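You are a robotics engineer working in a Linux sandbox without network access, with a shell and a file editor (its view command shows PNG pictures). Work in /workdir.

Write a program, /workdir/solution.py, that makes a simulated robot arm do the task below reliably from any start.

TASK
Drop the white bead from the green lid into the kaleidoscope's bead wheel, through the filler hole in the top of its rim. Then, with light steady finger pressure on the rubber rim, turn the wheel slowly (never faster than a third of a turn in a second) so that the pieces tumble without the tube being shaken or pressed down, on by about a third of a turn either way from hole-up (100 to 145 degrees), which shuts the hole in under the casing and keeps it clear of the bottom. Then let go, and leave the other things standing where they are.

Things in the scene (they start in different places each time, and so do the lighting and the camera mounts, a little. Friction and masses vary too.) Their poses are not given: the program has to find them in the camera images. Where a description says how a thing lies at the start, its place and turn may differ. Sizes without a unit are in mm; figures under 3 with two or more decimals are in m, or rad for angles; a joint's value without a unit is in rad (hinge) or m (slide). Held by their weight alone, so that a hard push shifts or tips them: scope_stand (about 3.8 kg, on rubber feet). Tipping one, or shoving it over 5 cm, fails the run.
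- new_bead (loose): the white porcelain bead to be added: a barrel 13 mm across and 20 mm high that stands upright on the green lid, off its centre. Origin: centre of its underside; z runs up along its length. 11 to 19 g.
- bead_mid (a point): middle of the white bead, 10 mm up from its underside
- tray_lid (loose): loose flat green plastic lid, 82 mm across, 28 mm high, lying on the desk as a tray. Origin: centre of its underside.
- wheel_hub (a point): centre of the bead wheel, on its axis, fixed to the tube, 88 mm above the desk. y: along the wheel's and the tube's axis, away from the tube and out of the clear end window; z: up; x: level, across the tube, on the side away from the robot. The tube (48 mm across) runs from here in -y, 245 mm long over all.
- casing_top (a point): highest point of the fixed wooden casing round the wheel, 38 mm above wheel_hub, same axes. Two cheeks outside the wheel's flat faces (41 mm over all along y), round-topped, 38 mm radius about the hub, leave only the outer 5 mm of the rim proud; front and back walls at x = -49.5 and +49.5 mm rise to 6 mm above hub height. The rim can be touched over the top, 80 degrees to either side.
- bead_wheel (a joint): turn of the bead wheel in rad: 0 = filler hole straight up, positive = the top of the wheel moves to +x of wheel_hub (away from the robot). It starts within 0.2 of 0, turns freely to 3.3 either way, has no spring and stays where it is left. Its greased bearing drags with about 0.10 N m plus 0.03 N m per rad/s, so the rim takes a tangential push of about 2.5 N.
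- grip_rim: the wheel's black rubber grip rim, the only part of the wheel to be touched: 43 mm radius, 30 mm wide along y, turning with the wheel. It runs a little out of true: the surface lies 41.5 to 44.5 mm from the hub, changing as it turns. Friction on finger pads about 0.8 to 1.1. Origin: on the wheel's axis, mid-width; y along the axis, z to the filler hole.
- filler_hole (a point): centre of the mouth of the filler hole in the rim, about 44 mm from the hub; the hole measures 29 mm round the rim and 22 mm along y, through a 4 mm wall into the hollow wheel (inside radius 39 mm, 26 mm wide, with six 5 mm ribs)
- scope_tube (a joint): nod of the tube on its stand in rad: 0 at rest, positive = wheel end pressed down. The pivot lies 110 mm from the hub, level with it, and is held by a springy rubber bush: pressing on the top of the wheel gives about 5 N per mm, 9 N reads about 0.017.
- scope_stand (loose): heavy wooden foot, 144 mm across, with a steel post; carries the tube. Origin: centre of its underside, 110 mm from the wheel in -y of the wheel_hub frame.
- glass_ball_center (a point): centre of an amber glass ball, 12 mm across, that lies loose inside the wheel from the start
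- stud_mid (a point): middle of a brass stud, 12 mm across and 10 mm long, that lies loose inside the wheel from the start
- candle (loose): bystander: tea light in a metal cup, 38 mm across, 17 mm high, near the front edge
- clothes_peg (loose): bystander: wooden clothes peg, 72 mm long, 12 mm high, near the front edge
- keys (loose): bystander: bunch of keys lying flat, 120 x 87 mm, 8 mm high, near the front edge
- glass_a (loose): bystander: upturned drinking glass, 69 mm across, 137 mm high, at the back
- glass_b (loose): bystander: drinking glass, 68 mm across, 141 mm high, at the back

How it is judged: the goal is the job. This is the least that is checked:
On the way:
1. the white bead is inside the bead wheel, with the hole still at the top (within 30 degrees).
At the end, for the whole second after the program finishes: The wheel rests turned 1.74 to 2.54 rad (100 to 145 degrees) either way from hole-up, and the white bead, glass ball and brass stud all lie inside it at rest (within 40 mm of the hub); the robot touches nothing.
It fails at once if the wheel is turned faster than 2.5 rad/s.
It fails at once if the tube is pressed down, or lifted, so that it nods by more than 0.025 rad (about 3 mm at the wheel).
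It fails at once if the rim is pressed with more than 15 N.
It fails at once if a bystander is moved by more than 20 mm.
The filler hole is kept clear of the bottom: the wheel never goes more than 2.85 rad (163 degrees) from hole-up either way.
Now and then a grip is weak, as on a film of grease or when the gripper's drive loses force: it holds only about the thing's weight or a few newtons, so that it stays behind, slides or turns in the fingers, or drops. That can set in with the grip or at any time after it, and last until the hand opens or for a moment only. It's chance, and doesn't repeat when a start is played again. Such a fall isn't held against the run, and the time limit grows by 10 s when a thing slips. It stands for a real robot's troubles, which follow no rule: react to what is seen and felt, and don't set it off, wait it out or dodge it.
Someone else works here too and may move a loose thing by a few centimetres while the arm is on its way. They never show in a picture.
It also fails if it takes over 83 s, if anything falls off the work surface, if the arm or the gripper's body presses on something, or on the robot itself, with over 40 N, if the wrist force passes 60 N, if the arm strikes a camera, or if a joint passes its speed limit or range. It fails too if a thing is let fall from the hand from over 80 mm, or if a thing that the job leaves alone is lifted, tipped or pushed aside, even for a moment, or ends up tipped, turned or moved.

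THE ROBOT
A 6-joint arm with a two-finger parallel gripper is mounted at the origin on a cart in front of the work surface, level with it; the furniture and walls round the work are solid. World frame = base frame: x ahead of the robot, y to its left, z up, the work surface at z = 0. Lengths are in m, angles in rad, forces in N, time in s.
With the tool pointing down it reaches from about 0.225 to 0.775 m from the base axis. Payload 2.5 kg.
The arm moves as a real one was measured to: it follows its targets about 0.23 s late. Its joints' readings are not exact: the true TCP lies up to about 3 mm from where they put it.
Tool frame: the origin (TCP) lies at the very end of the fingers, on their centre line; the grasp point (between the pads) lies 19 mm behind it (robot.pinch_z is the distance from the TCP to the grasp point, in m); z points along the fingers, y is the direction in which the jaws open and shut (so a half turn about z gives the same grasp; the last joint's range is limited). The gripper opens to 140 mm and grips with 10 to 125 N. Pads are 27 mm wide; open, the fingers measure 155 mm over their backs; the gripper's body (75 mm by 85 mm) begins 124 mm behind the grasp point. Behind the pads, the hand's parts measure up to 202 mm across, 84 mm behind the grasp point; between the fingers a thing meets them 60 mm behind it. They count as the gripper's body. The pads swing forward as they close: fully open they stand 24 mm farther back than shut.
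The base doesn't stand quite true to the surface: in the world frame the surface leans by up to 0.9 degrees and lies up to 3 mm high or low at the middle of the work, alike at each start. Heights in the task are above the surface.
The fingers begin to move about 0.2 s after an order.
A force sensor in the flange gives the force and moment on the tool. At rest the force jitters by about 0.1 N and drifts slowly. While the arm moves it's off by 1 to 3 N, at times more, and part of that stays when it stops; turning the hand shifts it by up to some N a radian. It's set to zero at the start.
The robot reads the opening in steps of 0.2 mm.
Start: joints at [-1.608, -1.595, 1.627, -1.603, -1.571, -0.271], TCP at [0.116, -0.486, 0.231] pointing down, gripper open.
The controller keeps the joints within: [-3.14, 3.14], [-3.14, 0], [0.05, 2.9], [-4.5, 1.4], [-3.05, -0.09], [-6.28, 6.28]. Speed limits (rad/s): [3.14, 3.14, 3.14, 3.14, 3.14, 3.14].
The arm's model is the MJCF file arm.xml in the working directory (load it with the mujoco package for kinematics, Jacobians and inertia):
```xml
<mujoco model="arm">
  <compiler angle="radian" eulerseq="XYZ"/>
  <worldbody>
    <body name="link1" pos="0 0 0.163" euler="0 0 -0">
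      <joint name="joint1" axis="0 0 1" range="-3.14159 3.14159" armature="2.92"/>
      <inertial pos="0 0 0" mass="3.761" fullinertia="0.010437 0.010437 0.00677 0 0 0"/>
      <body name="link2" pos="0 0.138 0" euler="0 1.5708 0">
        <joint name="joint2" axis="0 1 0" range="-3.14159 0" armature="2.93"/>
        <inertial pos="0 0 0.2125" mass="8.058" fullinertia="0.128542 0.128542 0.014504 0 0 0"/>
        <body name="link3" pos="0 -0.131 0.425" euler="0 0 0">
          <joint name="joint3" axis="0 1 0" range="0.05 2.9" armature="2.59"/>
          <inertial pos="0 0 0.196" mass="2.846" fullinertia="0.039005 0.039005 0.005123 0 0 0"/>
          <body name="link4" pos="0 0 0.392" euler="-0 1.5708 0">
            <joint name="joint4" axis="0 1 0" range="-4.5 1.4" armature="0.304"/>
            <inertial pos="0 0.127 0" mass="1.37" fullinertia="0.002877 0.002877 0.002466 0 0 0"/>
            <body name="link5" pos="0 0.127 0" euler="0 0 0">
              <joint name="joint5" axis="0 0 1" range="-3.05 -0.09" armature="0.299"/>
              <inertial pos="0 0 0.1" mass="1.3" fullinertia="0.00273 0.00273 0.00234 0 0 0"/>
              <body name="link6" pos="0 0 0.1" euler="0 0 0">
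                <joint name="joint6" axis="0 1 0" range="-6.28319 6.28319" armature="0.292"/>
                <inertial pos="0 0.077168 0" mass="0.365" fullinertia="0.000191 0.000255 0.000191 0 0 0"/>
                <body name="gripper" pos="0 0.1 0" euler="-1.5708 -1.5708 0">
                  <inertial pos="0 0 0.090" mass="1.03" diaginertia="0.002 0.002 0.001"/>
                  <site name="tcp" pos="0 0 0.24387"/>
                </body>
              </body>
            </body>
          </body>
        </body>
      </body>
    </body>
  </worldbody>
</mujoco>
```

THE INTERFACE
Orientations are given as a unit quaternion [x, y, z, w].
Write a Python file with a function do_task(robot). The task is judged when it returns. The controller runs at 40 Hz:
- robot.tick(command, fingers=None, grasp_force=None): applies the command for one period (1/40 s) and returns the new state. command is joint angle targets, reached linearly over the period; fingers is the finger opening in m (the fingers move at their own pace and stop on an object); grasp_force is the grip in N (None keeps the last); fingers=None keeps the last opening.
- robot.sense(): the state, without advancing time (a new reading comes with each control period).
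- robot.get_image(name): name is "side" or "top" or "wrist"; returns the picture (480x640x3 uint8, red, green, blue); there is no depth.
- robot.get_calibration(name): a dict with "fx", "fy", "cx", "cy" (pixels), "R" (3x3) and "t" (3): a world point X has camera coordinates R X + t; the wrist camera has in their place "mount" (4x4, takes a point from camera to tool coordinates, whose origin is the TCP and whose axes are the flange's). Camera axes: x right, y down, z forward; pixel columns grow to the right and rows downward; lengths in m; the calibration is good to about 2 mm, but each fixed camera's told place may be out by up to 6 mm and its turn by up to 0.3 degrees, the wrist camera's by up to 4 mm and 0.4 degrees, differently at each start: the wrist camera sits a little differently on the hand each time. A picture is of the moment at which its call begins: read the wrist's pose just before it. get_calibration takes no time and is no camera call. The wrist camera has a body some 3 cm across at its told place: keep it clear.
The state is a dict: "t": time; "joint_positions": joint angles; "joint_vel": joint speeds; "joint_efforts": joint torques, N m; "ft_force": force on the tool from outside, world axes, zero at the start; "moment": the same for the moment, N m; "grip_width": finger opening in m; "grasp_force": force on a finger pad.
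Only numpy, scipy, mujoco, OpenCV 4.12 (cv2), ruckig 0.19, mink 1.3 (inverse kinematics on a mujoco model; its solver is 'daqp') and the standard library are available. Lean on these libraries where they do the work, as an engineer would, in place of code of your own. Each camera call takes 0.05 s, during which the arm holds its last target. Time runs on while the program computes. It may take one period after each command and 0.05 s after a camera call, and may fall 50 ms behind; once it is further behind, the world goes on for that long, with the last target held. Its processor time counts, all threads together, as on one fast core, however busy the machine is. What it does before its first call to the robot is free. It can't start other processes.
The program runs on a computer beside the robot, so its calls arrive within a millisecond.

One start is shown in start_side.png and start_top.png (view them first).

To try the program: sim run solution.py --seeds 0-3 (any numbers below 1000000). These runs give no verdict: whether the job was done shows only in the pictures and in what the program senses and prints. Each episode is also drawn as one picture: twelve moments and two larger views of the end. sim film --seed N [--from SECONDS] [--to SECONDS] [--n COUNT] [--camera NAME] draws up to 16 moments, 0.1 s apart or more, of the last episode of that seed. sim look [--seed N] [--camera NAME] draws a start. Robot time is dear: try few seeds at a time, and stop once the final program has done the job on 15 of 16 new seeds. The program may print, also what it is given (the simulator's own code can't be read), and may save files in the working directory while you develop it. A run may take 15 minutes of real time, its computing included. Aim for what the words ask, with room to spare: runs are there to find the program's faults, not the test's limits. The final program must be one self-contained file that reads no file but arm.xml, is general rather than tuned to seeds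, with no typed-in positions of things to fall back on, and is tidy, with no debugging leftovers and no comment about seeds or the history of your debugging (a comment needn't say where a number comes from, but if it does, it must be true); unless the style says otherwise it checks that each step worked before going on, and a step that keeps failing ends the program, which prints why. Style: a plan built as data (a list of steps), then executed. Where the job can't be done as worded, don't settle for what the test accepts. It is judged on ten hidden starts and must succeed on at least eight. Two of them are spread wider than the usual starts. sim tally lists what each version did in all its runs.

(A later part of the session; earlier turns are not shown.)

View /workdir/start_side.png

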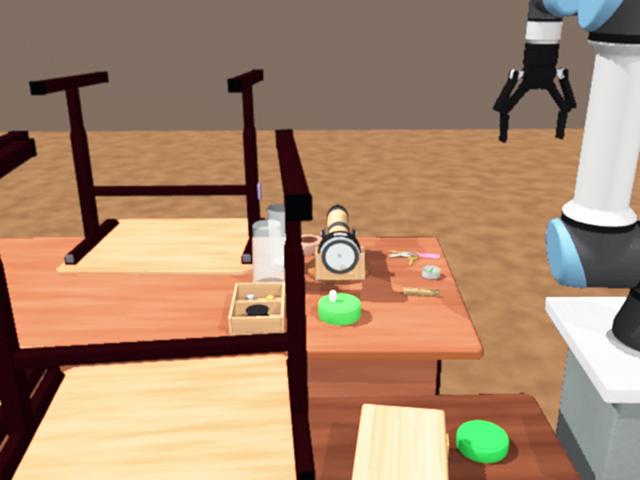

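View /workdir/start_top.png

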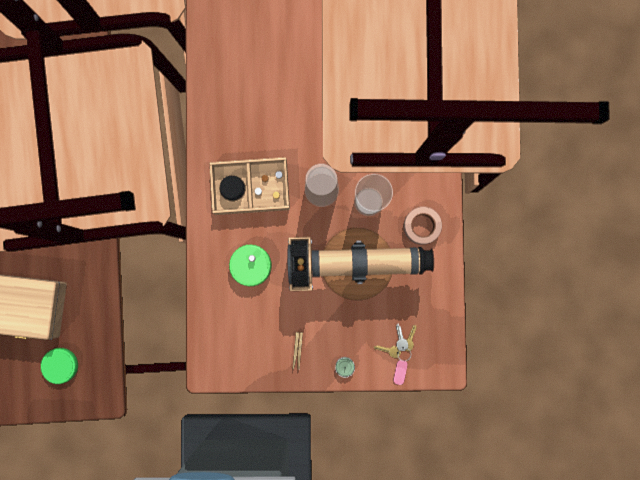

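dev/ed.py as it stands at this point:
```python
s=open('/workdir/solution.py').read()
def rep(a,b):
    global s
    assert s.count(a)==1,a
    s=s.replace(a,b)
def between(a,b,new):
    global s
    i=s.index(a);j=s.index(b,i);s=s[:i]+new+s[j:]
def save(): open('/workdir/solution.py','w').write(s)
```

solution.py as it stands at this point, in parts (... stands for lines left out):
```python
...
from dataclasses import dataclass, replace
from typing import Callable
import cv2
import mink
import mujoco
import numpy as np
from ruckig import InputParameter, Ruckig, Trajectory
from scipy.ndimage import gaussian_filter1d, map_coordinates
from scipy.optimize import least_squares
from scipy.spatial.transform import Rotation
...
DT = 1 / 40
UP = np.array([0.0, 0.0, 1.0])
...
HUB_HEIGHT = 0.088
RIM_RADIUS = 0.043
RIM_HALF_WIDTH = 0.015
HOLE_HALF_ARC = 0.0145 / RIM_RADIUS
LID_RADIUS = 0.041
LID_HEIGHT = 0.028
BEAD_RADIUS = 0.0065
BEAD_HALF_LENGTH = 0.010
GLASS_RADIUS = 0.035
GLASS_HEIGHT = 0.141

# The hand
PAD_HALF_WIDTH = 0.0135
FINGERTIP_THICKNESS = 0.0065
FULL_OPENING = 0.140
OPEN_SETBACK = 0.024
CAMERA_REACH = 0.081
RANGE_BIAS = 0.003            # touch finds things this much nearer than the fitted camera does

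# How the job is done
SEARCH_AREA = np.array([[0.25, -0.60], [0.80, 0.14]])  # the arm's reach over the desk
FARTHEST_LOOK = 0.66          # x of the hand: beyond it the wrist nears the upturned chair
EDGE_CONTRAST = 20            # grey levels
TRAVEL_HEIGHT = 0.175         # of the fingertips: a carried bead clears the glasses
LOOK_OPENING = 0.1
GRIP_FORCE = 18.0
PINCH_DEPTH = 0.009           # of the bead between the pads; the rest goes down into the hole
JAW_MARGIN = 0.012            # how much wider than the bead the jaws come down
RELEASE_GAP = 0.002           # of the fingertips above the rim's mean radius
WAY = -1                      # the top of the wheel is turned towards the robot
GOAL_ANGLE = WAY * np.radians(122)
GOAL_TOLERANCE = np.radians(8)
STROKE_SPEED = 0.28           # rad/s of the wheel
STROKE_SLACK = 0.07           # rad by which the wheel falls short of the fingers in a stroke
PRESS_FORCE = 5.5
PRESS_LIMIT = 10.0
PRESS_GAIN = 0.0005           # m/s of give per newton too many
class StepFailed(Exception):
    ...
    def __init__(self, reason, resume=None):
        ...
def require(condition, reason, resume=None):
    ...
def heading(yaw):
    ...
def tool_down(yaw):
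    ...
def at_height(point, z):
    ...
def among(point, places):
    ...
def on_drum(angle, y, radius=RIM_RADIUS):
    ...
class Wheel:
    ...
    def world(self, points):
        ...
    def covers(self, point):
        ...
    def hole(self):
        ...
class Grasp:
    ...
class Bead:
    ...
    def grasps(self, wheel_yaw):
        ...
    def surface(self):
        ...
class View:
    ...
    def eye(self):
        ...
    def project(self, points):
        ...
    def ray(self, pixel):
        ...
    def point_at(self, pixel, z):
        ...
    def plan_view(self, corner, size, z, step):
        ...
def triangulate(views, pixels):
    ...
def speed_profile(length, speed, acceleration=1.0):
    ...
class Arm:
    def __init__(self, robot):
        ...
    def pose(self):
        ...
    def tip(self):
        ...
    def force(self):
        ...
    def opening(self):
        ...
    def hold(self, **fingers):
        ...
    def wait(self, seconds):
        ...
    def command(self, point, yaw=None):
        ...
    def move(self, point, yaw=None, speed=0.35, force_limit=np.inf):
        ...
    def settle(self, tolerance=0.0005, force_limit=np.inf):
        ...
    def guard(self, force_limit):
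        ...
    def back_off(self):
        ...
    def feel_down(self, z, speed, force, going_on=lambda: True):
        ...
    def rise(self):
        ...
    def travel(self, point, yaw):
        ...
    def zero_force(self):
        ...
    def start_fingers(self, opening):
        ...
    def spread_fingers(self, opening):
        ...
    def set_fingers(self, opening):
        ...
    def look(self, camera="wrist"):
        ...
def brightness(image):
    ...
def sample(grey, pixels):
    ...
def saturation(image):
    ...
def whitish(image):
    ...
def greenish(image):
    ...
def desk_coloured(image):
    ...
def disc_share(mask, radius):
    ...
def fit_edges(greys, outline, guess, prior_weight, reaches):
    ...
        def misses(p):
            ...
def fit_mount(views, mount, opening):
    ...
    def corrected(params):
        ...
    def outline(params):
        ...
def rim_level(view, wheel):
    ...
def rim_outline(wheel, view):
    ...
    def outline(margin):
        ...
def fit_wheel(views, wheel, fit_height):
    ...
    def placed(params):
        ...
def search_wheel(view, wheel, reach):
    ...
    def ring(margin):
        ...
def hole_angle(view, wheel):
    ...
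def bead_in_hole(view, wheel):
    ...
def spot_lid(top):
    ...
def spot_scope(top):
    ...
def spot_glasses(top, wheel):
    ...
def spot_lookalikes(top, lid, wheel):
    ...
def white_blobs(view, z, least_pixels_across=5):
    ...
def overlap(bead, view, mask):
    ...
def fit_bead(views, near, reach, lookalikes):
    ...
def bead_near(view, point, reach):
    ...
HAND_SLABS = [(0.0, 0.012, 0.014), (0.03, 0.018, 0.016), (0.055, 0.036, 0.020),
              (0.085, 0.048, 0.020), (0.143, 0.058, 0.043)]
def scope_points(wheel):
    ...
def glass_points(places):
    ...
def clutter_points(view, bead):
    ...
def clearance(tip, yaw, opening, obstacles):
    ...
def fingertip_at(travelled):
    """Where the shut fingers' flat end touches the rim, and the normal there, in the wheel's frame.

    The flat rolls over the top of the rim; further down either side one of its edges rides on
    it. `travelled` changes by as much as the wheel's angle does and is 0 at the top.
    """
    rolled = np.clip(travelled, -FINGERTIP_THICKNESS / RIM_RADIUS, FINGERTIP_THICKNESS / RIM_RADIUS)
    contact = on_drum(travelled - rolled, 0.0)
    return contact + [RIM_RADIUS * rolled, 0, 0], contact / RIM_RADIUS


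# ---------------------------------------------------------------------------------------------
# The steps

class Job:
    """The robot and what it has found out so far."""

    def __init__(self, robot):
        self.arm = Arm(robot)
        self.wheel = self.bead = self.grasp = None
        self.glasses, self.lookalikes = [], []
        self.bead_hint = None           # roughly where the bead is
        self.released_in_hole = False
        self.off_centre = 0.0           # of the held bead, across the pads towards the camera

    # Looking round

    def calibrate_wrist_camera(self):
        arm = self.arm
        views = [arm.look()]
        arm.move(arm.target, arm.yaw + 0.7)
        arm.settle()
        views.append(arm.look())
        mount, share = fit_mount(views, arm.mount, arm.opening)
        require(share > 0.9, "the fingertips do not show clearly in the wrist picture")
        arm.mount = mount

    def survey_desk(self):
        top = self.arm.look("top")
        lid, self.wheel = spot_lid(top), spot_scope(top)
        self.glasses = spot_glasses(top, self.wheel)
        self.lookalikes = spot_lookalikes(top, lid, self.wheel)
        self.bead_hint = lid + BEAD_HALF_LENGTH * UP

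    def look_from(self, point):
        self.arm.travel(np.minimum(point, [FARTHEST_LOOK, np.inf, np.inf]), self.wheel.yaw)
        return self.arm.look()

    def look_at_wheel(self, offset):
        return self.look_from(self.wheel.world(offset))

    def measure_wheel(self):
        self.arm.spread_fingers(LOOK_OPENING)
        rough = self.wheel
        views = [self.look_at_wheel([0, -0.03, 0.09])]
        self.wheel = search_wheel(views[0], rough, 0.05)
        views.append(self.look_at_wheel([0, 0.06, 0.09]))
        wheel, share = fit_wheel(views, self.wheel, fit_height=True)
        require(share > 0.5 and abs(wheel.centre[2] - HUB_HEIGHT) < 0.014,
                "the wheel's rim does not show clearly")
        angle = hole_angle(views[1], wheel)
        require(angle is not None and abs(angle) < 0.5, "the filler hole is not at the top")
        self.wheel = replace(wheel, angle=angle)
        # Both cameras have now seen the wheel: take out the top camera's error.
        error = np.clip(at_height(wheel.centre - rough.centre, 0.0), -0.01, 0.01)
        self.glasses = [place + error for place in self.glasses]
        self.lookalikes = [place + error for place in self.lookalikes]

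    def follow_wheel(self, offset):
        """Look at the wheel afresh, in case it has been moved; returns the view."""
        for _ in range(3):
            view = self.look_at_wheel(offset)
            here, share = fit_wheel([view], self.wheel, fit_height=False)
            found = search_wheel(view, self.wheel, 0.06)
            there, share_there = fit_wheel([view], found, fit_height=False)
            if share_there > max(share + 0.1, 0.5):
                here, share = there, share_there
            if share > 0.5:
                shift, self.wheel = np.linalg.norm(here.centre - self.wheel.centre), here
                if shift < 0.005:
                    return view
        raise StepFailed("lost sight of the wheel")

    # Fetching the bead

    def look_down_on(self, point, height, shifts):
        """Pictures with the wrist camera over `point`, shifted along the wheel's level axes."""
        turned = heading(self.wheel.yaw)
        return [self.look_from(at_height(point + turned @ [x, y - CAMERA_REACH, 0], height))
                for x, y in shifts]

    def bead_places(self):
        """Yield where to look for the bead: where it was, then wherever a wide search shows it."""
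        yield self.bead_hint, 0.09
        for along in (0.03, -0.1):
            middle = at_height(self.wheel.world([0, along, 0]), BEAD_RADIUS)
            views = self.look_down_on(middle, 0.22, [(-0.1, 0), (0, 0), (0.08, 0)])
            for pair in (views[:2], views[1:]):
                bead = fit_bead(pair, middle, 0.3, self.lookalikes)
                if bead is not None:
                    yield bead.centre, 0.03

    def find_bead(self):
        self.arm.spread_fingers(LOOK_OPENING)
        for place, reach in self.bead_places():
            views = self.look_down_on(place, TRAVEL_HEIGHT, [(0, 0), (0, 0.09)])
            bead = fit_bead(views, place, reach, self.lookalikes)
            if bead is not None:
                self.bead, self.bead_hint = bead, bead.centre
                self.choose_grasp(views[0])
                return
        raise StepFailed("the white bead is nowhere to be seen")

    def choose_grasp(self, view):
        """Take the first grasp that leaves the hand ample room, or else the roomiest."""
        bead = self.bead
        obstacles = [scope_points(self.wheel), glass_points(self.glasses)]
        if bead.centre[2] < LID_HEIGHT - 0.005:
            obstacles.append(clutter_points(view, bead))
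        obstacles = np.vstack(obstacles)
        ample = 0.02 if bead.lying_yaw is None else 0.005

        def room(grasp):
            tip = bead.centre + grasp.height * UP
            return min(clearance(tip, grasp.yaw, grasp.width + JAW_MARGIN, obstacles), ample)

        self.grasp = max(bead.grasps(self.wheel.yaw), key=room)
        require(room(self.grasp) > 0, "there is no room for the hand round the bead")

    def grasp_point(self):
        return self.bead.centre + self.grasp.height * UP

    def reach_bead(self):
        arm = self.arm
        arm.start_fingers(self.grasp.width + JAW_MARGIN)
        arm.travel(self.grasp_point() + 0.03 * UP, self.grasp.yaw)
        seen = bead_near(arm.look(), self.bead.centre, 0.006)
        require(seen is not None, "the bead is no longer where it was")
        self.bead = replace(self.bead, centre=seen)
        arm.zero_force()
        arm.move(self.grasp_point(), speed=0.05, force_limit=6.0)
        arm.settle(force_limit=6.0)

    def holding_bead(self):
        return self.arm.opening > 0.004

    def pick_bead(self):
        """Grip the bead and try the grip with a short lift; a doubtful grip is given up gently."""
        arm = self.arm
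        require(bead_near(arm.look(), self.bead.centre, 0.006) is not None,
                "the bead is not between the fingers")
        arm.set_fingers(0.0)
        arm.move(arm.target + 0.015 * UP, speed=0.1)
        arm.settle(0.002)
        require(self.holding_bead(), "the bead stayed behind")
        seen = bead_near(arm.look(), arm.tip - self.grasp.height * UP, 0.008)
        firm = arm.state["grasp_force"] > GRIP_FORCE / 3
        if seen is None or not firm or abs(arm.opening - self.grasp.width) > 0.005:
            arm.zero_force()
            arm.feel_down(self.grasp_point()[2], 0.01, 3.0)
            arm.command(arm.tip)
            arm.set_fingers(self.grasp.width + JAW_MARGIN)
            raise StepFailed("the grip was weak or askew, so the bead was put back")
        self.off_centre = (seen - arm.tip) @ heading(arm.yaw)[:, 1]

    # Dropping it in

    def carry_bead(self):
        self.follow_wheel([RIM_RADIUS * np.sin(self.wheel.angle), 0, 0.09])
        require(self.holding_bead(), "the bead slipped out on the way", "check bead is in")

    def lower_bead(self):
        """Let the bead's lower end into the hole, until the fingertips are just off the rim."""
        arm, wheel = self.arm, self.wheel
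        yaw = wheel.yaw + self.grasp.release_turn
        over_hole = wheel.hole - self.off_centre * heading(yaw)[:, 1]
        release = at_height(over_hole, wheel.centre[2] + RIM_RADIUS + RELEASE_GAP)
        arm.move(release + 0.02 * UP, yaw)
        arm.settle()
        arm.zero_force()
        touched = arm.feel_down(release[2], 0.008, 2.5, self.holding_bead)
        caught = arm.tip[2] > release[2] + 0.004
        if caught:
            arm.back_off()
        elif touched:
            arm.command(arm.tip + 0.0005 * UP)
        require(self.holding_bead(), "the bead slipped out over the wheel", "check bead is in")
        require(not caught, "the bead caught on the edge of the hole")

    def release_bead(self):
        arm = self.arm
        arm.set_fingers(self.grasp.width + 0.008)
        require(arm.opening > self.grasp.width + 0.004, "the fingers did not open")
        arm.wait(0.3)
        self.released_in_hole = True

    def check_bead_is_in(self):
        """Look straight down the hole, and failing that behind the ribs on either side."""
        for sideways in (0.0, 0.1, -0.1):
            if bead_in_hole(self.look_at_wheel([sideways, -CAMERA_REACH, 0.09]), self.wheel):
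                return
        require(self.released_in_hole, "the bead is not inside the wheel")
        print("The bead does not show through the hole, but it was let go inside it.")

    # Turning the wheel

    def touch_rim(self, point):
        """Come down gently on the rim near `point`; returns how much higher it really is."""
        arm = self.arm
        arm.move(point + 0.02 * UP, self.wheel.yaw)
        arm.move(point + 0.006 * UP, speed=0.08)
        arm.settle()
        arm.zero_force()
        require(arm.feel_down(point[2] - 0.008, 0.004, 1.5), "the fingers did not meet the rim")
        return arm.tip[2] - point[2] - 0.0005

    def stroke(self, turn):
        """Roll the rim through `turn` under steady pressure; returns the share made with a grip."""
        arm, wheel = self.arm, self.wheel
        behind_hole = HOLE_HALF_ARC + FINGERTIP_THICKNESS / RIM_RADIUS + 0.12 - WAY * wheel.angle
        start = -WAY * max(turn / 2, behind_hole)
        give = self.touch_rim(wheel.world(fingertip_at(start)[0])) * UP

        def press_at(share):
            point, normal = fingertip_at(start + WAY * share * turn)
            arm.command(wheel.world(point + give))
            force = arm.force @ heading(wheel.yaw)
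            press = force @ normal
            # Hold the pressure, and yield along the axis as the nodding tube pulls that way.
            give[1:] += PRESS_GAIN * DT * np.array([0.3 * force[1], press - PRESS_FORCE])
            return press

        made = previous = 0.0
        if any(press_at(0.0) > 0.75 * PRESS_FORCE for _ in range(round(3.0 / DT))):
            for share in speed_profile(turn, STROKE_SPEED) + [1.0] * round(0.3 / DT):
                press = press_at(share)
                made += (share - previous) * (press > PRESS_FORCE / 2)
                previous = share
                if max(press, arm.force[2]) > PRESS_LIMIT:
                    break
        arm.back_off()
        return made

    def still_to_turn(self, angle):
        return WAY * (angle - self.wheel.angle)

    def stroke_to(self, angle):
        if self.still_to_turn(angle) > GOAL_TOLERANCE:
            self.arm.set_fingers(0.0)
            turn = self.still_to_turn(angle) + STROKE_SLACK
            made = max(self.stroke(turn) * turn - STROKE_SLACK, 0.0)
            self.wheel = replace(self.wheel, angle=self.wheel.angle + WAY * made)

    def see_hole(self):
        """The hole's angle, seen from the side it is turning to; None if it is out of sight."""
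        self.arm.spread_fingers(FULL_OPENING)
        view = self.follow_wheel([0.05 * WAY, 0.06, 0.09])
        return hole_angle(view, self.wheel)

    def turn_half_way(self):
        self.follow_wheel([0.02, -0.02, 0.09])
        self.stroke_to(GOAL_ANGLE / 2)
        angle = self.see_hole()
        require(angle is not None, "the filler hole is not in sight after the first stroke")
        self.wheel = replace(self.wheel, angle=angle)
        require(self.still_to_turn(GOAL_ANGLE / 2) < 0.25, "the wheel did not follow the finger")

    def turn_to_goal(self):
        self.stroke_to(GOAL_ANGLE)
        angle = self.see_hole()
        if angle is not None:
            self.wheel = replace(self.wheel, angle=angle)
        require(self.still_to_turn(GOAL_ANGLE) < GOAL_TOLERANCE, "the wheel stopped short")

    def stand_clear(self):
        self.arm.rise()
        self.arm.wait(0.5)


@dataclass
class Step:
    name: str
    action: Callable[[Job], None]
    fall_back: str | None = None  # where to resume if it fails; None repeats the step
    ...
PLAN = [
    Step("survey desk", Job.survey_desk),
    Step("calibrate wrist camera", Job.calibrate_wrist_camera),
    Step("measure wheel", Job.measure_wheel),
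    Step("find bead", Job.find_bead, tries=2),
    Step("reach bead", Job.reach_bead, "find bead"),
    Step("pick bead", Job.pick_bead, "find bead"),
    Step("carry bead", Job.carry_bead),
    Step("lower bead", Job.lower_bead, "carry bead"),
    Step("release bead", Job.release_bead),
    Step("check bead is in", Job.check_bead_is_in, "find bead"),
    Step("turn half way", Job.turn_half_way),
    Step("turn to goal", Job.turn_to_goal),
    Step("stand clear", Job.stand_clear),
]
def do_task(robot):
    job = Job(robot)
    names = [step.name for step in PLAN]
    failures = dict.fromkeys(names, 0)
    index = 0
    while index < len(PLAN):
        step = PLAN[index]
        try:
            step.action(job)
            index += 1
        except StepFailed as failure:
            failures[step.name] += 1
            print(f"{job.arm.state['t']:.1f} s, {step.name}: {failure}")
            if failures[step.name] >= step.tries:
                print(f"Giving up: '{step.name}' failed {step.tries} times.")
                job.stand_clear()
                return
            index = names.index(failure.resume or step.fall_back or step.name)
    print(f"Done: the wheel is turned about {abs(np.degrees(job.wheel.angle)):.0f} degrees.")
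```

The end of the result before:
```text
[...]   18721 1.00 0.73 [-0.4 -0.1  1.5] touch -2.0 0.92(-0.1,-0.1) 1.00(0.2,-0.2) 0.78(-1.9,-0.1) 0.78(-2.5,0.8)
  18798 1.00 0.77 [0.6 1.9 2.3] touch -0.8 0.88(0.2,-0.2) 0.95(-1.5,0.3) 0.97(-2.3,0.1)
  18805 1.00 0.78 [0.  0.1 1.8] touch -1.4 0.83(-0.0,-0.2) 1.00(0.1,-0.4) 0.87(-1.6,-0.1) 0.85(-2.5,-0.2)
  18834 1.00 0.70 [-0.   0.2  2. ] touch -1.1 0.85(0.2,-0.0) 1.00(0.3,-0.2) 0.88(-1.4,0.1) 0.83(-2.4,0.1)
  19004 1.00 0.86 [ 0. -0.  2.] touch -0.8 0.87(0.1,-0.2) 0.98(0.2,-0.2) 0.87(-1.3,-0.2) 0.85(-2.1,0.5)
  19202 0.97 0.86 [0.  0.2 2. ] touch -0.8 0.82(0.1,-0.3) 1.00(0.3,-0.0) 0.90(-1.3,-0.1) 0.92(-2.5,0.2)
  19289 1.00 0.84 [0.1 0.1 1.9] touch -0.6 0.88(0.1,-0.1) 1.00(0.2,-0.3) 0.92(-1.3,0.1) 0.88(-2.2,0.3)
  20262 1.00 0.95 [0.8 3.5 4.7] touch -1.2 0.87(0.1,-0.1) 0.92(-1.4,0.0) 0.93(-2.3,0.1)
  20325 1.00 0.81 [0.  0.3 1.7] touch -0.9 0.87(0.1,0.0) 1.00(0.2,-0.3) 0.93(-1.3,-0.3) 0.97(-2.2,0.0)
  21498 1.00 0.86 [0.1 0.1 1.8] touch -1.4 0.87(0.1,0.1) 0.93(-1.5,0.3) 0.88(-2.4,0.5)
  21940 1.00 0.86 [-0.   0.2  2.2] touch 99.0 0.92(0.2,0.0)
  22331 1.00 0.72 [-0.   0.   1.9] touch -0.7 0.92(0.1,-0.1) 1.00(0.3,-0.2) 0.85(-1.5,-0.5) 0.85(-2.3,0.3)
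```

```bash
cd /workdir/dev; python3 - <<'E'
from ed import *
rep("RANGE_BIAS = 0.003","RANGE_BIAS = 0.002")
rep("""self.wheel):
                return
        require(self.released_in_hole, "the bead is not inside the wheel")
        print("The bead does not show through the hole, but it was let go inside it.")
""","""self.wheel):
                return "the bead shows inside the wheel"
        require(self.released_in_hole, "the bead is not inside the wheel")
        return "the bead is out of sight, but it was let go inside the hole"
""")
rep(""""the wheel did not follow the finger")
""",""""the wheel did not follow the finger")
        return f"the hole is seen {abs(np.degrees(angle)):.0f} degrees from the top"
""")
rep(""""the wheel stopped short")
""",""""the wheel stopped short")
        return f"the hole is hidden, {abs(np.degrees(self.wheel.angle)):.0f} degrees round by touch"
""")
rep("action: Callable[[Job], None]","action: Callable[[Job], str | None]  # may return a remark to print")
rep("fall_back: str | None = None  # where","fall_back: str | None = None         # where")
rep("""            step.action(job)
            index += 1
""","""            remark = step.action(job)
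            if remark:
                print(f"{job.arm.state['t']:.1f} s, {step.name}: {remark}")
            index += 1
""")
rep("""{step.name}: {failure}")""","""{step.name} failed: {failure}")""")
between('    print(f"Done:',"\n",'    print("Done.")')
save()
E
cd ..; awk 'length>100' solution.py; sed -n '1,/^class Job/p' solution.py
```

```bash
cd /workdir; sim run solution.py --seeds 100-103; sim run solution.py --seeds 104-107
```

```text
"""Drop the white bead into the kaleidoscope's wheel, then turn the wheel a third of a turn.

The job is the list PLAN at the end of the file. Every step checks its own result and raises
StepFailed if it did not work; the plan then resumes from the step named as its fall-back.

The tool points straight down throughout. Its `yaw` is the heading of the line along which the
jaws move; the wrist camera sits a quarter turn anticlockwise from it. Lengths are in metres.
"""
from dataclasses import dataclass, replace
from typing import Callable

import cv2
import mink
import mujoco
import numpy as np
from ruckig import InputParameter, Ruckig, Trajectory
from scipy.ndimage import gaussian_filter1d, map_coordinates
from scipy.optimize import least_squares
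from scipy.spatial.transform import Rotation

cv2.setNumThreads(1)

DT = 1 / 40
UP = np.array([0.0, 0.0, 1.0])

# The things
HUB_HEIGHT = 0.088
RIM_RADIUS = 0.043
RIM_HALF_WIDTH = 0.015
HOLE_HALF_ARC = 0.0145 / RIM_RADIUS
LID_RADIUS = 0.041
LID_HEIGHT = 0.028
BEAD_RADIUS = 0.0065
BEAD_HALF_LENGTH = 0.010
GLASS_RADIUS = 0.035
GLASS_HEIGHT = 0.141

# The hand
PAD_HALF_WIDTH = 0.0135
FINGERTIP_THICKNESS = 0.0065
FULL_OPENING = 0.140
OPEN_SETBACK = 0.024
CAMERA_REACH = 0.081
RANGE_BIAS = 0.002            # touch finds things this much nearer than the fitted camera does

# How the job is done
SEARCH_AREA = np.array([[0.25, -0.60], [0.80, 0.14]])  # the arm's reach over the desk
FARTHEST_LOOK = 0.66          # x of the hand: beyond it the wrist nears the upturned chair
EDGE_CONTRAST = 20            # grey levels
TRAVEL_HEIGHT = 0.175         # of the fingertips: a carried bead clears the glasses
LOOK_OPENING = 0.1
GRIP_FORCE = 18.0
PINCH_DEPTH = 0.009           # of the bead between the pads; the rest goes down into the hole
JAW_MARGIN = 0.012            # how much wider than the bead the jaws come down
RELEASE_GAP = 0.002           # of the fingertips above the rim's mean radius
WAY = -1                      # the top of the wheel is turned towards the robot
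GOAL_ANGLE = WAY * np.radians(122)
GOAL_TOLERANCE = np.radians(8)
STROKE_SPEED = 0.28           # rad/s of the wheel
STROKE_SLACK = 0.07           # rad by which the wheel falls short of the fingers in a stroke
PRESS_FORCE = 5.5
PRESS_LIMIT = 10.0
PRESS_GAIN = 0.0005           # m/s of give per newton too many


class StepFailed(Exception):
    """A step did not reach its result; `resume` overrides the step's usual fall-back."""

    def __init__(self, reason, resume=None):
        super().__init__(reason)
        self.resume = resume


def require(condition, reason, resume=None):
    if not condition:
        raise StepFailed(reason, resume)


# ---------------------------------------------------------------------------------------------
# Geometry

def heading(yaw):
    """Rotation about the vertical."""
    c, s = np.cos(yaw), np.sin(yaw)
    return np.array([[c, -s, 0], [s, c, 0], [0, 0, 1]])


def tool_down(yaw):
    return heading(yaw) @ np.array([[0, 1, 0], [1, 0, 0], [0, 0, -1]])


def at_height(point, z):
    return np.array([point[0], point[1], z])


def among(point, places):
    return any(np.linalg.norm((point - place)[:2]) < 0.015 for place in places)


def on_drum(angle, y, radius=RIM_RADIUS):
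    """Points of the wheel's frame, from their angle off the top and their place along the axis."""
    return np.stack(np.broadcast_arrays(radius * np.sin(angle), y, radius * np.cos(angle)), -1)


@dataclass
class Wheel:
    centre: np.ndarray
    yaw: float
    angle: float = 0.0

    def world(self, points):
        return self.centre + np.asarray(points) @ heading(self.yaw).T

    def covers(self, point):
        """Whether a point lies over or under the kaleidoscope."""
        x, y, _ = (point - self.centre) @ heading(self.yaw)
        return abs(x) < 0.05 and -0.23 < y < 0.04

    @property
    def hole(self):
        return self.world(on_drum(self.angle, 0.0))


@dataclass
class Grasp:
    yaw: float
    width: float
    height: float              # of the fingertips above the bead's centre
    release_turn: float = 0.0  # the hand's yaw over the hole, from the wheel's


@dataclass
class Bead:
    centre: np.ndarray
    lying_yaw: float | None = None  # heading of its axis; None when it stands upright

    def grasps(self, wheel_yaw):
        """The ways to take it, best first."""
        if self.lying_yaw is None:
            height = BEAD_HALF_LENGTH - PINCH_DEPTH
            return [Grasp(wheel_yaw + turn, 2 * BEAD_RADIUS, height)
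                    for turn in sorted(np.radians(np.arange(-40, 131, 10)), key=abs)]
        # Either way its length must end up along the hole's longer side, round the rim.
        ends, sides = (self.lying_yaw + np.radians([45, 135])) % np.pi - np.radians(45)
        return [Grasp(ends, 2 * BEAD_HALF_LENGTH, 0.0),
                Grasp(sides, 2 * BEAD_RADIUS, -0.002, release_turn=np.pi / 2)]

    def surface(self):
        around = np.linspace(0, 2 * np.pi, 16, endpoint=False)
        rings = [(-BEAD_HALF_LENGTH, 0.85), (0.0, 1.0), (BEAD_HALF_LENGTH, 0.85)]
        points = np.vstack([on_drum(around, y, BEAD_RADIUS * bulge) for y, bulge in rings])
        if self.lying_yaw is None:
            return self.centre + points[:, [0, 2, 1]]
        return self.centre + points[:, [1, 0, 2]] @ heading(self.lying_yaw).T


@dataclass
class View:
    """A picture with the pose (camera to world) it was taken from."""
    image: np.ndarray
    K: np.ndarray
    pose: np.ndarray

    @property
    def eye(self):
        return self.pose[:3, 3]

    def project(self, points):
        pixels = (np.asarray(points) - self.eye) @ self.pose[:3, :3] @ self.K.T
        return pixels[..., :2] / pixels[..., 2:]

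    def ray(self, pixel):
        direction = self.pose[:3, :3] @ np.linalg.solve(self.K, [*pixel, 1.0])
        return direction / np.linalg.norm(direction)

    def point_at(self, pixel, z):
        ray = self.ray(pixel)
        return self.eye + ray * (z - self.eye[2]) / ray[2]

    def plan_view(self, corner, size, z, step):
        """The picture laid on the level plane at z: columns along x, rows along y."""
        plane = np.c_[step * np.eye(3)[:, :2], at_height(corner, z) - self.eye]
        shape = tuple(int(n) for n in np.round(np.asarray(size) / step))
        return cv2.warpPerspective(self.image, self.K @ self.pose[:3, :3].T @ plane, shape,
                                   flags=cv2.INTER_LINEAR | cv2.WARP_INVERSE_MAP)


def triangulate(views, pixels):
    """The point nearest to all the rays, and its largest distance from one of them."""
    across = [np.eye(3) - np.outer(v.ray(p), v.ray(p)) for v, p in zip(views, pixels)]
    point = np.linalg.solve(sum(across), sum(a @ v.eye for a, v in zip(across, views)))
    return point, max(np.linalg.norm(a @ (point - v.eye)) for a, v in zip(across, views))


# ---------------------------------------------------------------------------------------------
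# The robot

def speed_profile(length, speed, acceleration=1.0):
    """Jerk-limited progress from 0 to 1, one value per control period."""
    goal = InputParameter(1)
    goal.current_position, goal.target_position = [0.0], [length]
    goal.max_velocity, goal.max_acceleration, goal.max_jerk = [speed], [acceleration], [8.0]
    path = Trajectory(1)
    Ruckig(1).calculate(goal, path)
    times = np.minimum(np.arange(DT, path.duration + DT, DT), path.duration)
    return [path.at_time(t)[0][0] / length for t in times]


class Arm:
    def __init__(self, robot):
        self.robot = robot
        self.model = mujoco.MjModel.from_xml_path("arm.xml")
        self.data = mujoco.MjData(self.model)
        self.ik = mink.Configuration(self.model)
        self.ik_task = mink.FrameTask("tcp", "site", position_cost=1.0, orientation_cost=1.0)
        self.state = robot.sense()
        self.joints = np.array(self.state["joint_positions"])
        pose = self.pose()
        self.target, self.yaw = pose[:3, 3], np.arctan2(pose[1, 1], pose[0, 1])
        self.mount = np.array(robot.get_calibration("wrist")["mount"])
        self.force_zero = np.zeros(3)

    def pose(self):
        """The measured pose of the tool."""
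        self.data.qpos[:] = self.state["joint_positions"]
        mujoco.mj_kinematics(self.model, self.data)
        site, pose = self.data.site("tcp"), np.eye(4)
        pose[:3, :3], pose[:3, 3] = site.xmat.reshape(3, 3), site.xpos
        return pose

    @property
    def tip(self):
        return self.pose()[:3, 3]

    @property
    def force(self):
        return self.state["ft_force"] - self.force_zero

    @property
    def opening(self):
        return self.state["grip_width"]

    def hold(self, **fingers):
        self.state = self.robot.tick(self.joints, **fingers)

    def wait(self, seconds):
        for _ in range(round(seconds / DT)):
            self.hold()

    def command(self, point, yaw=None):
        """Aim the fingertips at `point` for one control period."""
        self.target, self.yaw = np.array(point), self.yaw if yaw is None else yaw
        self.ik_task.set_target(mink.SE3.from_rotation_and_translation(
            mink.SO3.from_matrix(tool_down(self.yaw)), self.target))
        self.ik.update(self.joints)
        for _ in range(2):
            step = mink.solve_ik(self.ik, [self.ik_task], 1.0, "daqp", damping=1e-9, limits=[])
            self.ik.integrate_inplace(step, 1.0)
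        self.joints = self.ik.q.copy()
        self.hold()

    def move(self, point, yaw=None, speed=0.35, force_limit=np.inf):
        """Move in a straight line; back off and fail if the hand meets `force_limit`."""
        start, start_yaw = self.target, self.yaw
        shift, turn = point - start, 0.0 if yaw is None else yaw - start_yaw
        length = max(np.linalg.norm(shift), 0.22 * abs(turn), 1e-5)
        for share in speed_profile(length, speed):
            self.command(start + share * shift, start_yaw + share * turn)
            self.guard(force_limit)

    def settle(self, tolerance=0.0005, force_limit=np.inf):
        for _ in range(40):
            if np.linalg.norm(self.tip - self.target) < tolerance:
                return
            self.hold()
            self.guard(force_limit)

    def guard(self, force_limit):
        if self.force[2] > force_limit:
            self.back_off()
            raise StepFailed("the hand met something on its way down")

    def back_off(self):
        self.command(self.tip + 0.002 * UP)
        self.move(self.target + 0.015 * UP)

    def feel_down(self, z, speed, force, going_on=lambda: True):
        """Creep down to height z, but stop on meeting `force`; returns whether it was met."""
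        for _ in range(round(((self.target[2] - z) / speed + 1.0) / DT)):
            if self.force[2] > force:
                return True
            if self.tip[2] < z + 0.0003 or not going_on():
                break
            self.command(at_height(self.target, max(z, self.target[2] - speed * DT)))
        return False

    def rise(self):
        if self.target[2] < TRAVEL_HEIGHT - 0.001:
            self.move(at_height(self.target, TRAVEL_HEIGHT))

    def travel(self, point, yaw):
        """Go up, across at a safe height, and down to `point`."""
        height = max(TRAVEL_HEIGHT, point[2])
        self.rise()
        self.move(at_height(point, height), yaw)
        if point[2] < height:
            self.settle(0.005)
            self.move(point)
        self.settle()

    def zero_force(self):
        readings = []
        for _ in range(6):
            self.hold()
            readings.append(self.state["ft_force"])
        self.force_zero = np.mean(readings, axis=0)

    def start_fingers(self, opening):
        self.hold(fingers=opening, grasp_force=GRIP_FORCE)

    def spread_fingers(self, opening):
        """Open wide for a clear view, but only once the hand is up out of harm's way."""
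        self.rise()
        self.start_fingers(opening)

    def set_fingers(self, opening):
        """Order an opening and wait for the fingers to stop."""
        self.start_fingers(opening)
        self.wait(0.3)
        for _ in range(20):
            before = self.opening
            self.wait(0.1)
            if abs(self.opening - before) < 0.0003:
                return

    def look(self, camera="wrist"):
        told = self.robot.get_calibration(camera)
        K = np.array([[told["fx"], 0, told["cx"]], [0, told["fy"], told["cy"]], [0, 0, 1]])
        self.state = self.robot.sense()
        if camera == "wrist":
            pose = self.pose() @ self.mount
        else:
            pose = np.linalg.inv(np.vstack([np.c_[told["R"], told["t"]], [0, 0, 0, 1]]))
        return View(self.robot.get_image(camera), K, pose)


# ---------------------------------------------------------------------------------------------
# Seeing

def brightness(image):
    return image.astype(np.float32).mean(axis=2)


def sample(grey, pixels):
    return map_coordinates(grey, [pixels[..., 1], pixels[..., 0]], order=1, mode="nearest")


def saturation(image):
    return cv2.cvtColor(image, cv2.COLOR_RGB2HSV)[..., 1] / 255


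def whitish(image):
    return cv2.inRange(cv2.cvtColor(image, cv2.COLOR_RGB2HSV), (0, 0, 75), (180, 72, 255)) > 0


def greenish(image):
    red, green, blue = np.moveaxis(image.astype(np.float32), 2, 0)
    return green > 1.3 * np.maximum(red, blue) + 5


def desk_coloured(image):
    """Pixels of the commonest tint, whether in light or in shadow."""
    colour = image.astype(np.float32)
    tint = colour / (colour.sum(axis=2, keepdims=True) + 1)
    return np.linalg.norm(tint - np.median(tint, axis=(0, 1)), axis=2) < 0.045


def disc_share(mask, radius):
    """For every pixel, the share of the disc round it that the mask covers."""
    disc = cv2.getStructuringElement(cv2.MORPH_ELLIPSE, (2 * round(radius) + 1,) * 2)
    return cv2.filter2D(mask.astype(np.float32), -1, (disc / disc.sum()).astype(np.float32))


def fit_edges(greys, outline, guess, prior_weight, reaches):
    """Fit parameters so that a dark model's outline lies on the edges in the pictures.

    `outline(params)` gives for each picture the pixels of the outline and of points just outside
    it. Returns the parameters and the share of the outline that was found where they put it.
    """
    params = guess = np.array(guess, float)
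    for reach in reaches:
        offsets = np.arange(-reach - 1, reach + 1.01, 0.25)
        matches = []
        for grey, (edge, outside) in zip(greys, outline(params)):
            normal = (outside - edge) / np.linalg.norm(outside - edge, axis=1, keepdims=True)
            profile = sample(grey, edge[:, None] + offsets[:, None] * normal[:, None])
            # The edge is the first step out of the dark, even if a brighter one lies beyond it.
            dark = np.median(profile[:, :len(offsets) // 3], axis=1, keepdims=True)
            capped, slope = (4 * gaussian_filter1d(levels, 2.0, axis=1, order=1)[:, 4:-4]
                             for levels in (np.minimum(profile, dark + EDGE_CONTRAST), profile))
            beyond = np.arange(slope.shape[1]) - capped.argmax(axis=1)[:, None]
            steepest = np.where((0 <= beyond) & (beyond <= 5), slope, -np.inf).argmax(axis=1)
            found = edge + offsets[4:-4][steepest, None] * normal
            matches.append((found, normal, capped.max(axis=1) > 3))

        def misses(p):
            return np.concatenate([((edge - found) * normal).sum(axis=1)[seen] for
                                   (edge, _), (found, normal, seen) in zip(outline(p), matches)])

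        params = least_squares(lambda p: np.r_[misses(p), prior_weight * (p - guess)], params,
                               loss="soft_l1", f_scale=0.4, x_scale="jac", max_nfev=8).x
    return params, np.sum(np.abs(misses(params)) < 1.2) / sum(len(m[0]) for m in matches)


def fit_mount(views, mount, opening):
    """Correct the wrist camera's told mount from where it sees the fully open fingertips."""
    edge, outward = [], []
    for side in (-1, 1):
        for x in np.linspace(-0.009, 0.010, 10):
            edge.append([x, side * opening / 2, -OPEN_SETBACK])
            outward.append([0, -side, 0])
        for y in np.linspace(0.0015, 0.0045, 5):
            edge.append([PAD_HALF_WIDTH, side * (opening / 2 + y), -OPEN_SETBACK])
            outward.append([1, 0, 0])
    edge, outward = np.array(edge), np.array(outward)

    def corrected(params):
        change = np.eye(4)
        change[:3, :3], change[:3, 3] = heading(params[3]), params[:3]
        return mount @ change

    def outline(params):
        view = replace(views[0], pose=corrected(params))
        return [(view.project(edge), view.project(edge + 0.001 * outward))]

    # The fingers stay put from picture to picture, while dark things behind them move away.
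    grey = np.max([brightness(view.image) for view in views], axis=0)
    prior_weight = np.array([10, 10, 10, 60])
    params, share = fit_edges([grey], outline, np.zeros(4), prior_weight, (14, 8, 3, 2))
    fitted = corrected(params)
    fitted[:3, 3] *= 1 + RANGE_BIAS / np.linalg.norm(fitted[:3, 3])
    return fitted, share


def rim_level(view, wheel):
    """The usual brightness of the black rim in a picture."""
    patch = on_drum(np.linspace(-1.2, 1.2, 30)[:, None], np.linspace(-0.012, 0.012, 5))
    return np.median(sample(brightness(view.image), view.project(wheel.world(patch))))


def rim_outline(wheel, view):
    """Pixels on the black rim's outline, and pixels just outside it."""
    arc = np.radians(np.linspace(-60, 60, 21))
    along = np.linspace(-0.011, 0.011, 9)
    eye = (view.eye - wheel.centre) @ heading(wheel.yaw)
    facing, spread = np.arctan2(eye[0], eye[2]), np.arccos(RIM_RADIUS / np.hypot(eye[0], eye[2]))

    def outline(margin):
        return view.project(wheel.world(np.vstack(
            [on_drum(arc, side * (RIM_HALF_WIDTH + margin)) for side in (-1, 1)]
            + [on_drum(facing + side * spread, along, RIM_RADIUS + margin) for side in (-1, 1)])))

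    return outline(0.0), outline(0.001)


def fit_wheel(views, wheel, fit_height):
    """Refine the wheel's place from wrist pictures; returns it and how much of its rim was seen."""
    greys = [brightness(view.image) for view in views]

    def placed(params):
        return replace(wheel, centre=wheel.centre + params[:3], yaw=wheel.yaw + params[3])

    prior_weight = np.array([1, 1, 1 if fit_height else 1e5, 1])
    params, share = fit_edges(greys, lambda p: [rim_outline(placed(p), v) for v in views],
                              np.zeros(4), prior_weight, (4, 3, 2))
    return placed(params), share


def search_wheel(view, wheel, reach):
    """Find the rim to a few millimetres, up to `reach` from where it was thought to be."""
    grey = np.log(cv2.GaussianBlur(brightness(view.image), (0, 0), 1.0) + 30)
    steps = np.arange(-reach, reach + 1e-6, 0.002)
    shifts = np.stack(np.meshgrid(steps, steps, 0.0), -1).reshape(-1, 1, 3)
    arc, along = np.radians(np.linspace(-65, 65, 8)), np.linspace(-0.009, 0.009, 4)

    def ring(margin):
        return np.vstack([on_drum(arc, side * (RIM_HALF_WIDTH + margin)) for side in (-1, 1)]
                         + [on_drum(side * 1.45, along, RIM_RADIUS + margin) for side in (-1, 1)])

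    best = []
    for turn in np.radians([0, -5, 5, -10, 10]):
        turned = replace(wheel, yaw=wheel.yaw + turn)
        inside, outside = (sample(grey, view.project(turned.world(ring(margin)) + shifts))
                           for margin in (-0.002, 0.0025))
        score = np.minimum(outside - inside, 0.5).mean(axis=1)
        best.append((score.max(), replace(turned, centre=wheel.centre + shifts[score.argmax(), 0])))
    return max(best, key=lambda found: found[0])[1]


def hole_angle(view, wheel):
    """The angle of the filler hole, a bright patch in the rim, or None if it is not in sight."""
    step = np.radians(0.5)
    angles = np.arange(-1.55, 1.55, step)
    strip = on_drum(angles[:, None], np.linspace(-0.006, 0.001, 8), RIM_RADIUS - 0.002)
    profile = np.median(sample(brightness(view.image), view.project(wheel.world(strip))), axis=1)
    bright = profile > rim_level(view, wheel) + 22
    changes = np.flatnonzero(np.diff(np.r_[0, bright, 0])).reshape(-1, 2)
    runs = [(last - first, angles[first:last].mean()) for first, last in changes
            if 0.8 * HOLE_HALF_ARC < (last - first) * step < 2.5 * HOLE_HALF_ARC]
    return max(runs)[1] if runs else None


def bead_in_hole(view, wheel):
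    """Whether a white patch, broader than the wheel's pale ribs, shows through the filler hole."""
    arc = wheel.angle + HOLE_HALF_ARC * np.array([-1, 1, 1, -1])
    mouth = view.project(wheel.world(on_drum(arc, 0.011 * np.array([-1, -1, 1, 1]))))
    mask = cv2.fillConvexPoly(np.zeros(view.image.shape[:2], np.uint8), mouth.astype(np.int32), 1)
    mask &= whitish(view.image) & (brightness(view.image) > rim_level(view, wheel) + 25)
    return cv2.erode(mask, cv2.getStructuringElement(cv2.MORPH_ELLIPSE, (11, 11))).any()


def spot_lid(top):
    step = 0.002
    plan = top.plan_view(SEARCH_AREA[0], np.ptp(SEARCH_AREA, axis=0), LID_HEIGHT, step)
    _, share, _, cell = cv2.minMaxLoc(disc_share(greenish(plan), LID_RADIUS / step))
    require(share > 0.5, "no green lid in the top picture")
    return at_height(SEARCH_AREA[0] + step * np.array(cell), LID_HEIGHT)


def spot_scope(top):
    """Match the scope's pattern from above: dark wheel, pale tube, dark band over the pivot."""
    step, pivot = 0.003, np.array([0, -0.110, 0])
    plan = top.plan_view(SEARCH_AREA[0], np.ptp(SEARCH_AREA, axis=0), HUB_HEIGHT + 0.022, step)
    red, green, _ = np.moveaxis(plan.astype(np.float32), 2, 0)
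    black = (red < 110) & (red < 1.4 * green + 4)  # but not the chairs' dark red
    pale = np.where(black, -0.5, np.clip((green - 90) / 80, 0.0, 0.5)).astype(np.float32)
    cells = step * np.arange(-46, 47)
    grid = np.stack(np.meshgrid(cells, cells, 0.0), -1)[:, :, 0]
    matches = []
    for yaw in np.radians(np.arange(-60, 61, 3)):
        x, y, _ = np.moveaxis(np.abs(grid @ heading(yaw)), 2, 0)
        from_hub = np.abs(grid @ heading(yaw)[:, 1] + pivot[1])
        pattern = (0.7 * ((x < 0.018) & (np.abs(y - 0.04) < 0.025))
                   - ((x < 0.040) & (from_hub < RIM_HALF_WIDTH)) - ((x < 0.024) & (y < 0.009)))
        kernel = (2 * pattern / np.abs(pattern).sum()).astype(np.float32)
        _, score, _, cell = cv2.minMaxLoc(cv2.filter2D(pale, -1, kernel))
        matches.append((score, yaw, cell))
    score, yaw, cell = max(matches)
    require(score > 0.65, "no kaleidoscope in the top picture")
    stand = at_height(SEARCH_AREA[0] + step * np.array(cell), HUB_HEIGHT)
    return Wheel(stand - heading(yaw) @ pivot, yaw)


def spot_glasses(top, wheel):
    """Places that look like a drinking glass: wide patches greyer than the desk, off the scope."""
    step = 0.003
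    plan = top.plan_view(SEARCH_AREA[0], np.ptp(SEARCH_AREA, axis=0), GLASS_HEIGHT / 2, step)
    desk = np.median(saturation(top.plan_view(wheel.centre[:2] - 0.15, (0.3, 0.3), 0.0, step)))
    red, green, blue = np.moveaxis(plan.astype(np.float32), 2, 0)
    yellowish = green - blue > 0.38 * (red - blue) + 6
    grey = (saturation(plan) < 0.82 * desk) & (red > 60) & ~yellowish
    share = disc_share(grey, 0.9 * GLASS_RADIUS / step)
    share[disc_share(grey, 2 * GLASS_RADIUS / step) > 0.5] = 0  # too wide: the floor
    places = []
    while True:
        _, best, _, cell = cv2.minMaxLoc(share)
        if best < 0.75:
            return [place for place in places if not wheel.covers(place)]
        places.append(at_height(SEARCH_AREA[0] + step * np.array(cell), GLASS_HEIGHT))
        cv2.circle(share, cell, round(GLASS_RADIUS / step), 0.0, -1)


def spot_lookalikes(top, lid, wheel):
    """Small white things that are not on the lid, and so are not the bead."""
    places = [top.point_at(pixel, LID_HEIGHT / 2) for pixel, _ in white_blobs(top, 0.0, 3)]
    return [place for place in places
            if np.linalg.norm((place - lid)[:2]) > LID_RADIUS and not wheel.covers(place)]


def white_blobs(view, z, least_pixels_across=5):
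    """The centre and the pixels of each whitish patch that has the size of a bead at height z."""
    disc = cv2.getStructuringElement(cv2.MORPH_ELLIPSE, (least_pixels_across,) * 2)
    mask = cv2.morphologyEx(whitish(view.image).astype(np.uint8), cv2.MORPH_OPEN, disc)
    count, labels, stats, centres = cv2.connectedComponentsWithStats(mask)
    area = stats[:, cv2.CC_STAT_AREA] * ((view.eye[2] - z) / view.K[0, 0]) ** 2
    return [(centres[i], labels == i) for i in range(1, count) if 70e-6 < area[i] < 400e-6]


def overlap(bead, view, mask):
    """Intersection over union of the bead's predicted silhouette and a patch of the picture."""
    outline = view.project(bead.surface())
    left, upper = np.maximum(outline.mean(axis=0).astype(int) - 30, 0)
    seen = mask[upper:upper + 60, left:left + 60]
    drawn = np.zeros(seen.shape, np.uint8)
    hull = cv2.convexHull(np.round(16 * (outline - [left, upper] - 0.25)).astype(np.int32))
    cv2.fillConvexPoly(drawn, hull, 1, shift=4)
    return np.sum(seen & (drawn > 0)) / max(np.sum(seen | (drawn > 0)), 1)


def fit_bead(views, near, reach, lookalikes):
    """The bead within `reach` of `near`, from two wrist pictures; None if there is none."""
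    blobs = [[blob for blob in white_blobs(view, near[2])
              if np.linalg.norm(view.point_at(blob[0], near[2]) - near) < reach] for view in views]
    best, best_score = None, 0.6
    for pair in ((a, b) for a in blobs[0] for b in blobs[1]):
        centre, miss = triangulate(views, [blob[0] for blob in pair])
        if miss > 0.002 or not -0.005 < centre[2] < 0.06 or among(centre, lookalikes):
            continue
        for lying_yaw in [None, *np.radians(np.arange(-90, 90, 6))]:
            bead = Bead(centre, lying_yaw)
            score = np.mean([overlap(bead, view, blob[1]) for view, blob in zip(views, pair)])
            if score > best_score:
                best, best_score = bead, score
    return best


def bead_near(view, point, reach):
    """Where a bead-like patch within `reach` of `point` is, taken at that height; or None."""
    places = [view.point_at(pixel, point[2]) for pixel, _ in white_blobs(view, point[2])]
    nearest = min(places, key=lambda place: np.linalg.norm(place - point), default=None)
    return nearest if nearest is not None and np.linalg.norm(nearest - point) < reach else None


# ---------------------------------------------------------------------------------------------
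# Choosing a grasp

# Slabs of the hand: height above the fingertips, half width beyond the opening, half thickness
HAND_SLABS = [(0.0, 0.012, 0.014), (0.03, 0.018, 0.016), (0.055, 0.036, 0.020),
              (0.085, 0.048, 0.020), (0.143, 0.058, 0.043)]


def scope_points(wheel):
    """Points covering the top of the casing, the tube and the pivot's knobs."""
    blocks = [(0.053, -0.022, 0.028, 0.045), (0.026, -0.225, -0.022, 0.026),
              (0.045, -0.125, -0.095, 0.026)]
    return wheel.world(np.vstack([
        np.stack(np.meshgrid(np.linspace(-half, half, 15), np.linspace(back, front, 25), top), -1)
        .reshape(-1, 3) for half, back, front, top in blocks]))


def glass_points(places):
    around = np.linspace(0, 2 * np.pi, 24, endpoint=False)
    ring = on_drum(around, 0.0, GLASS_RADIUS + 0.005)[:, [0, 2, 1]]
    return np.vstack([np.empty((0, 3))] + [place + ring for place in places])


def clutter_points(view, bead):
    """Whatever is not bare desk round a fallen bead, taken to be as high as the lid."""
    step, size = 0.002, 0.12
    corner = bead.centre[:2] - size / 2
    rows, columns = np.nonzero(cv2.medianBlur(
        (~desk_coloured(view.plan_view(corner, (size, size), bead.centre[2], step)))
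        .astype(np.uint8), 3))
    places = corner + step * np.c_[columns, rows]
    places = places[np.linalg.norm(places - bead.centre[:2], axis=1) > 0.015]
    return np.c_[places, np.full(len(places), LID_HEIGHT)]


def clearance(tip, yaw, opening, obstacles):
    """Least level distance between the hand and the obstacles' points, which mark their tops."""
    local = (obstacles - tip) @ heading(yaw)
    gaps = [np.max(np.abs(local[local[:, 2] > height - 0.004, :2])
                   - [opening / 2 + half_width, half_thickness], axis=1)
            for height, half_width, half_thickness in HAND_SLABS]
    return np.concatenate(gaps).min(initial=1.0)


def fingertip_at(travelled):
    """Where the shut fingers' flat end touches the rim, and the normal there, in the wheel's frame.

    The flat rolls over the top of the rim; further down either side one of its edges rides on
    it. `travelled` changes by as much as the wheel's angle does and is 0 at the top.
    """
    rolled = np.clip(travelled, -FINGERTIP_THICKNESS / RIM_RADIUS, FINGERTIP_THICKNESS / RIM_RADIUS)
    contact = on_drum(travelled - rolled, 0.0)
    return contact + [RIM_RADIUS * rolled, 0, 0], contact / RIM_RADIUS


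# ---------------------------------------------------------------------------------------------
# The steps

class Job:
```

```text
seed 100: ran (46.52 s, 0.64 s of it while the program computed)
  peaks (forces smoothed over 0.04 s; joint_speed as a share of its limit): {'wrist_N': 8.45, 'joint_speed': 0.41}
  printed:
    20.0 s, check bead is in: the bead shows inside the wheel
    32.5 s, turn half way: the hole is seen 59 degrees from the top
    44.6 s, turn to goal: the hole is hidden, 122 degrees round by touch
    Done.
seed 101: ran (46.68 s, 0.78 s of it while the program computed)
  peaks (forces smoothed over 0.04 s; joint_speed as a share of its limit): {'wrist_N': 7.9, 'joint_speed': 0.41}
  printed:
    20.2 s, check bead is in: the bead shows inside the wheel
    32.4 s, turn half way: the hole is seen 60 degrees from the top
    44.7 s, turn to goal: the hole is hidden, 122 degrees round by touch
    Done.
seed 102: ran (47.55 s, 0.72 s of it while the program computed)
  peaks (forces smoothed over 0.04 s; joint_speed as a share of its limit): {'wrist_N': 8.34, 'joint_speed': 0.41}
  printed:
    20.6 s, check bead is in: the bead shows inside the wheel
    33.4 s, turn half way: the hole is seen 59 degrees from the top
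    45.6 s, turn to goal: the hole is hidden, 122 degrees round by touch
    Done.
seed 103: ran (51.68 s, 0.95 s of it while the program computed)
  peaks (forces smoothed over 0.04 s; joint_speed as a share of its limit): {'wrist_N': 7.76, 'joint_speed': 0.41}
  printed:
    24.2 s, check bead is in: the bead shows inside the wheel
    37.3 s, turn half way: the hole is seen 59 degrees from the top
    49.8 s, turn to goal: the hole is hidden, 122 degrees round by touch
    Done.
seed 100 drawn, picture: /workdir/pics/film_29_100.png
seed 101 drawn, picture: /workdir/pics/film_29_101.png
seed 102 drawn, picture: /workdir/pics/film_29_102.png
seed 103 drawn, picture: /workdir/pics/film_29_103.png
4 run
seed 104: ran (47.43 s, 0.65 s of it while the program computed)
  peaks (forces smoothed over 0.04 s; joint_speed as a share of its limit): {'wrist_N': 8.0, 'joint_speed': 0.41}
  printed:
    20.6 s, check bead is in: the bead shows inside the wheel
    33.3 s, turn half way: the hole is seen 60 degrees from the top
    45.5 s, turn to goal: the hole is hidden, 122 degrees round by touch
    Done.
seed 105: ran (46.66 s, 0.68 s of it while the program computed)
  peaks (forces smoothed over 0.04 s; joint_speed as a share of its limit): {'wrist_N': 8.47, 'joint_speed': 0.41}
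  printed:
    19.9 s, check bead is in: the bead shows inside the wheel
    32.5 s, turn half way: the hole is seen 59 degrees from the top
    44.7 s, turn to goal: the hole is hidden, 122 degrees round by touch
    Done.
seed 106: ran (47.25 s, 0.65 s of it while the program computed)
  peaks (forces smoothed over 0.04 s; joint_speed as a share of its limit): {'wrist_N': 8.2, 'joint_speed': 0.41}
  printed:
    20.8 s, check bead is in: the bead shows inside the wheel
    33.3 s, turn half way: the hole is seen 60 degrees from the top
    45.3 s, turn to goal: the hole is hidden, 122 degrees round by touch
    Done.
seed 107: ran (48.13 s, 0.72 s of it while the program computed)
  peaks (forces smoothed over 0.04 s; joint_speed as a share of its limit): {'wrist_N': 7.8, 'joint_speed': 0.41}
  printed:
    21.3 s, check bead is in: the bead shows inside the wheel
    34.3 s, turn half way: the hole is seen 60 degrees from the top
    46.2 s, turn to goal: the hole is hidden, 122 degrees round by touch
    Done.
seed 104 drawn, picture: /workdir/pics/film_33_104.png
seed 105 drawn, picture: /workdir/pics/film_33_105.png
seed 106 drawn, picture: /workdir/pics/film_33_106.png
seed 107 drawn, picture: /workdir/pics/film_33_107.png
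4 run
```

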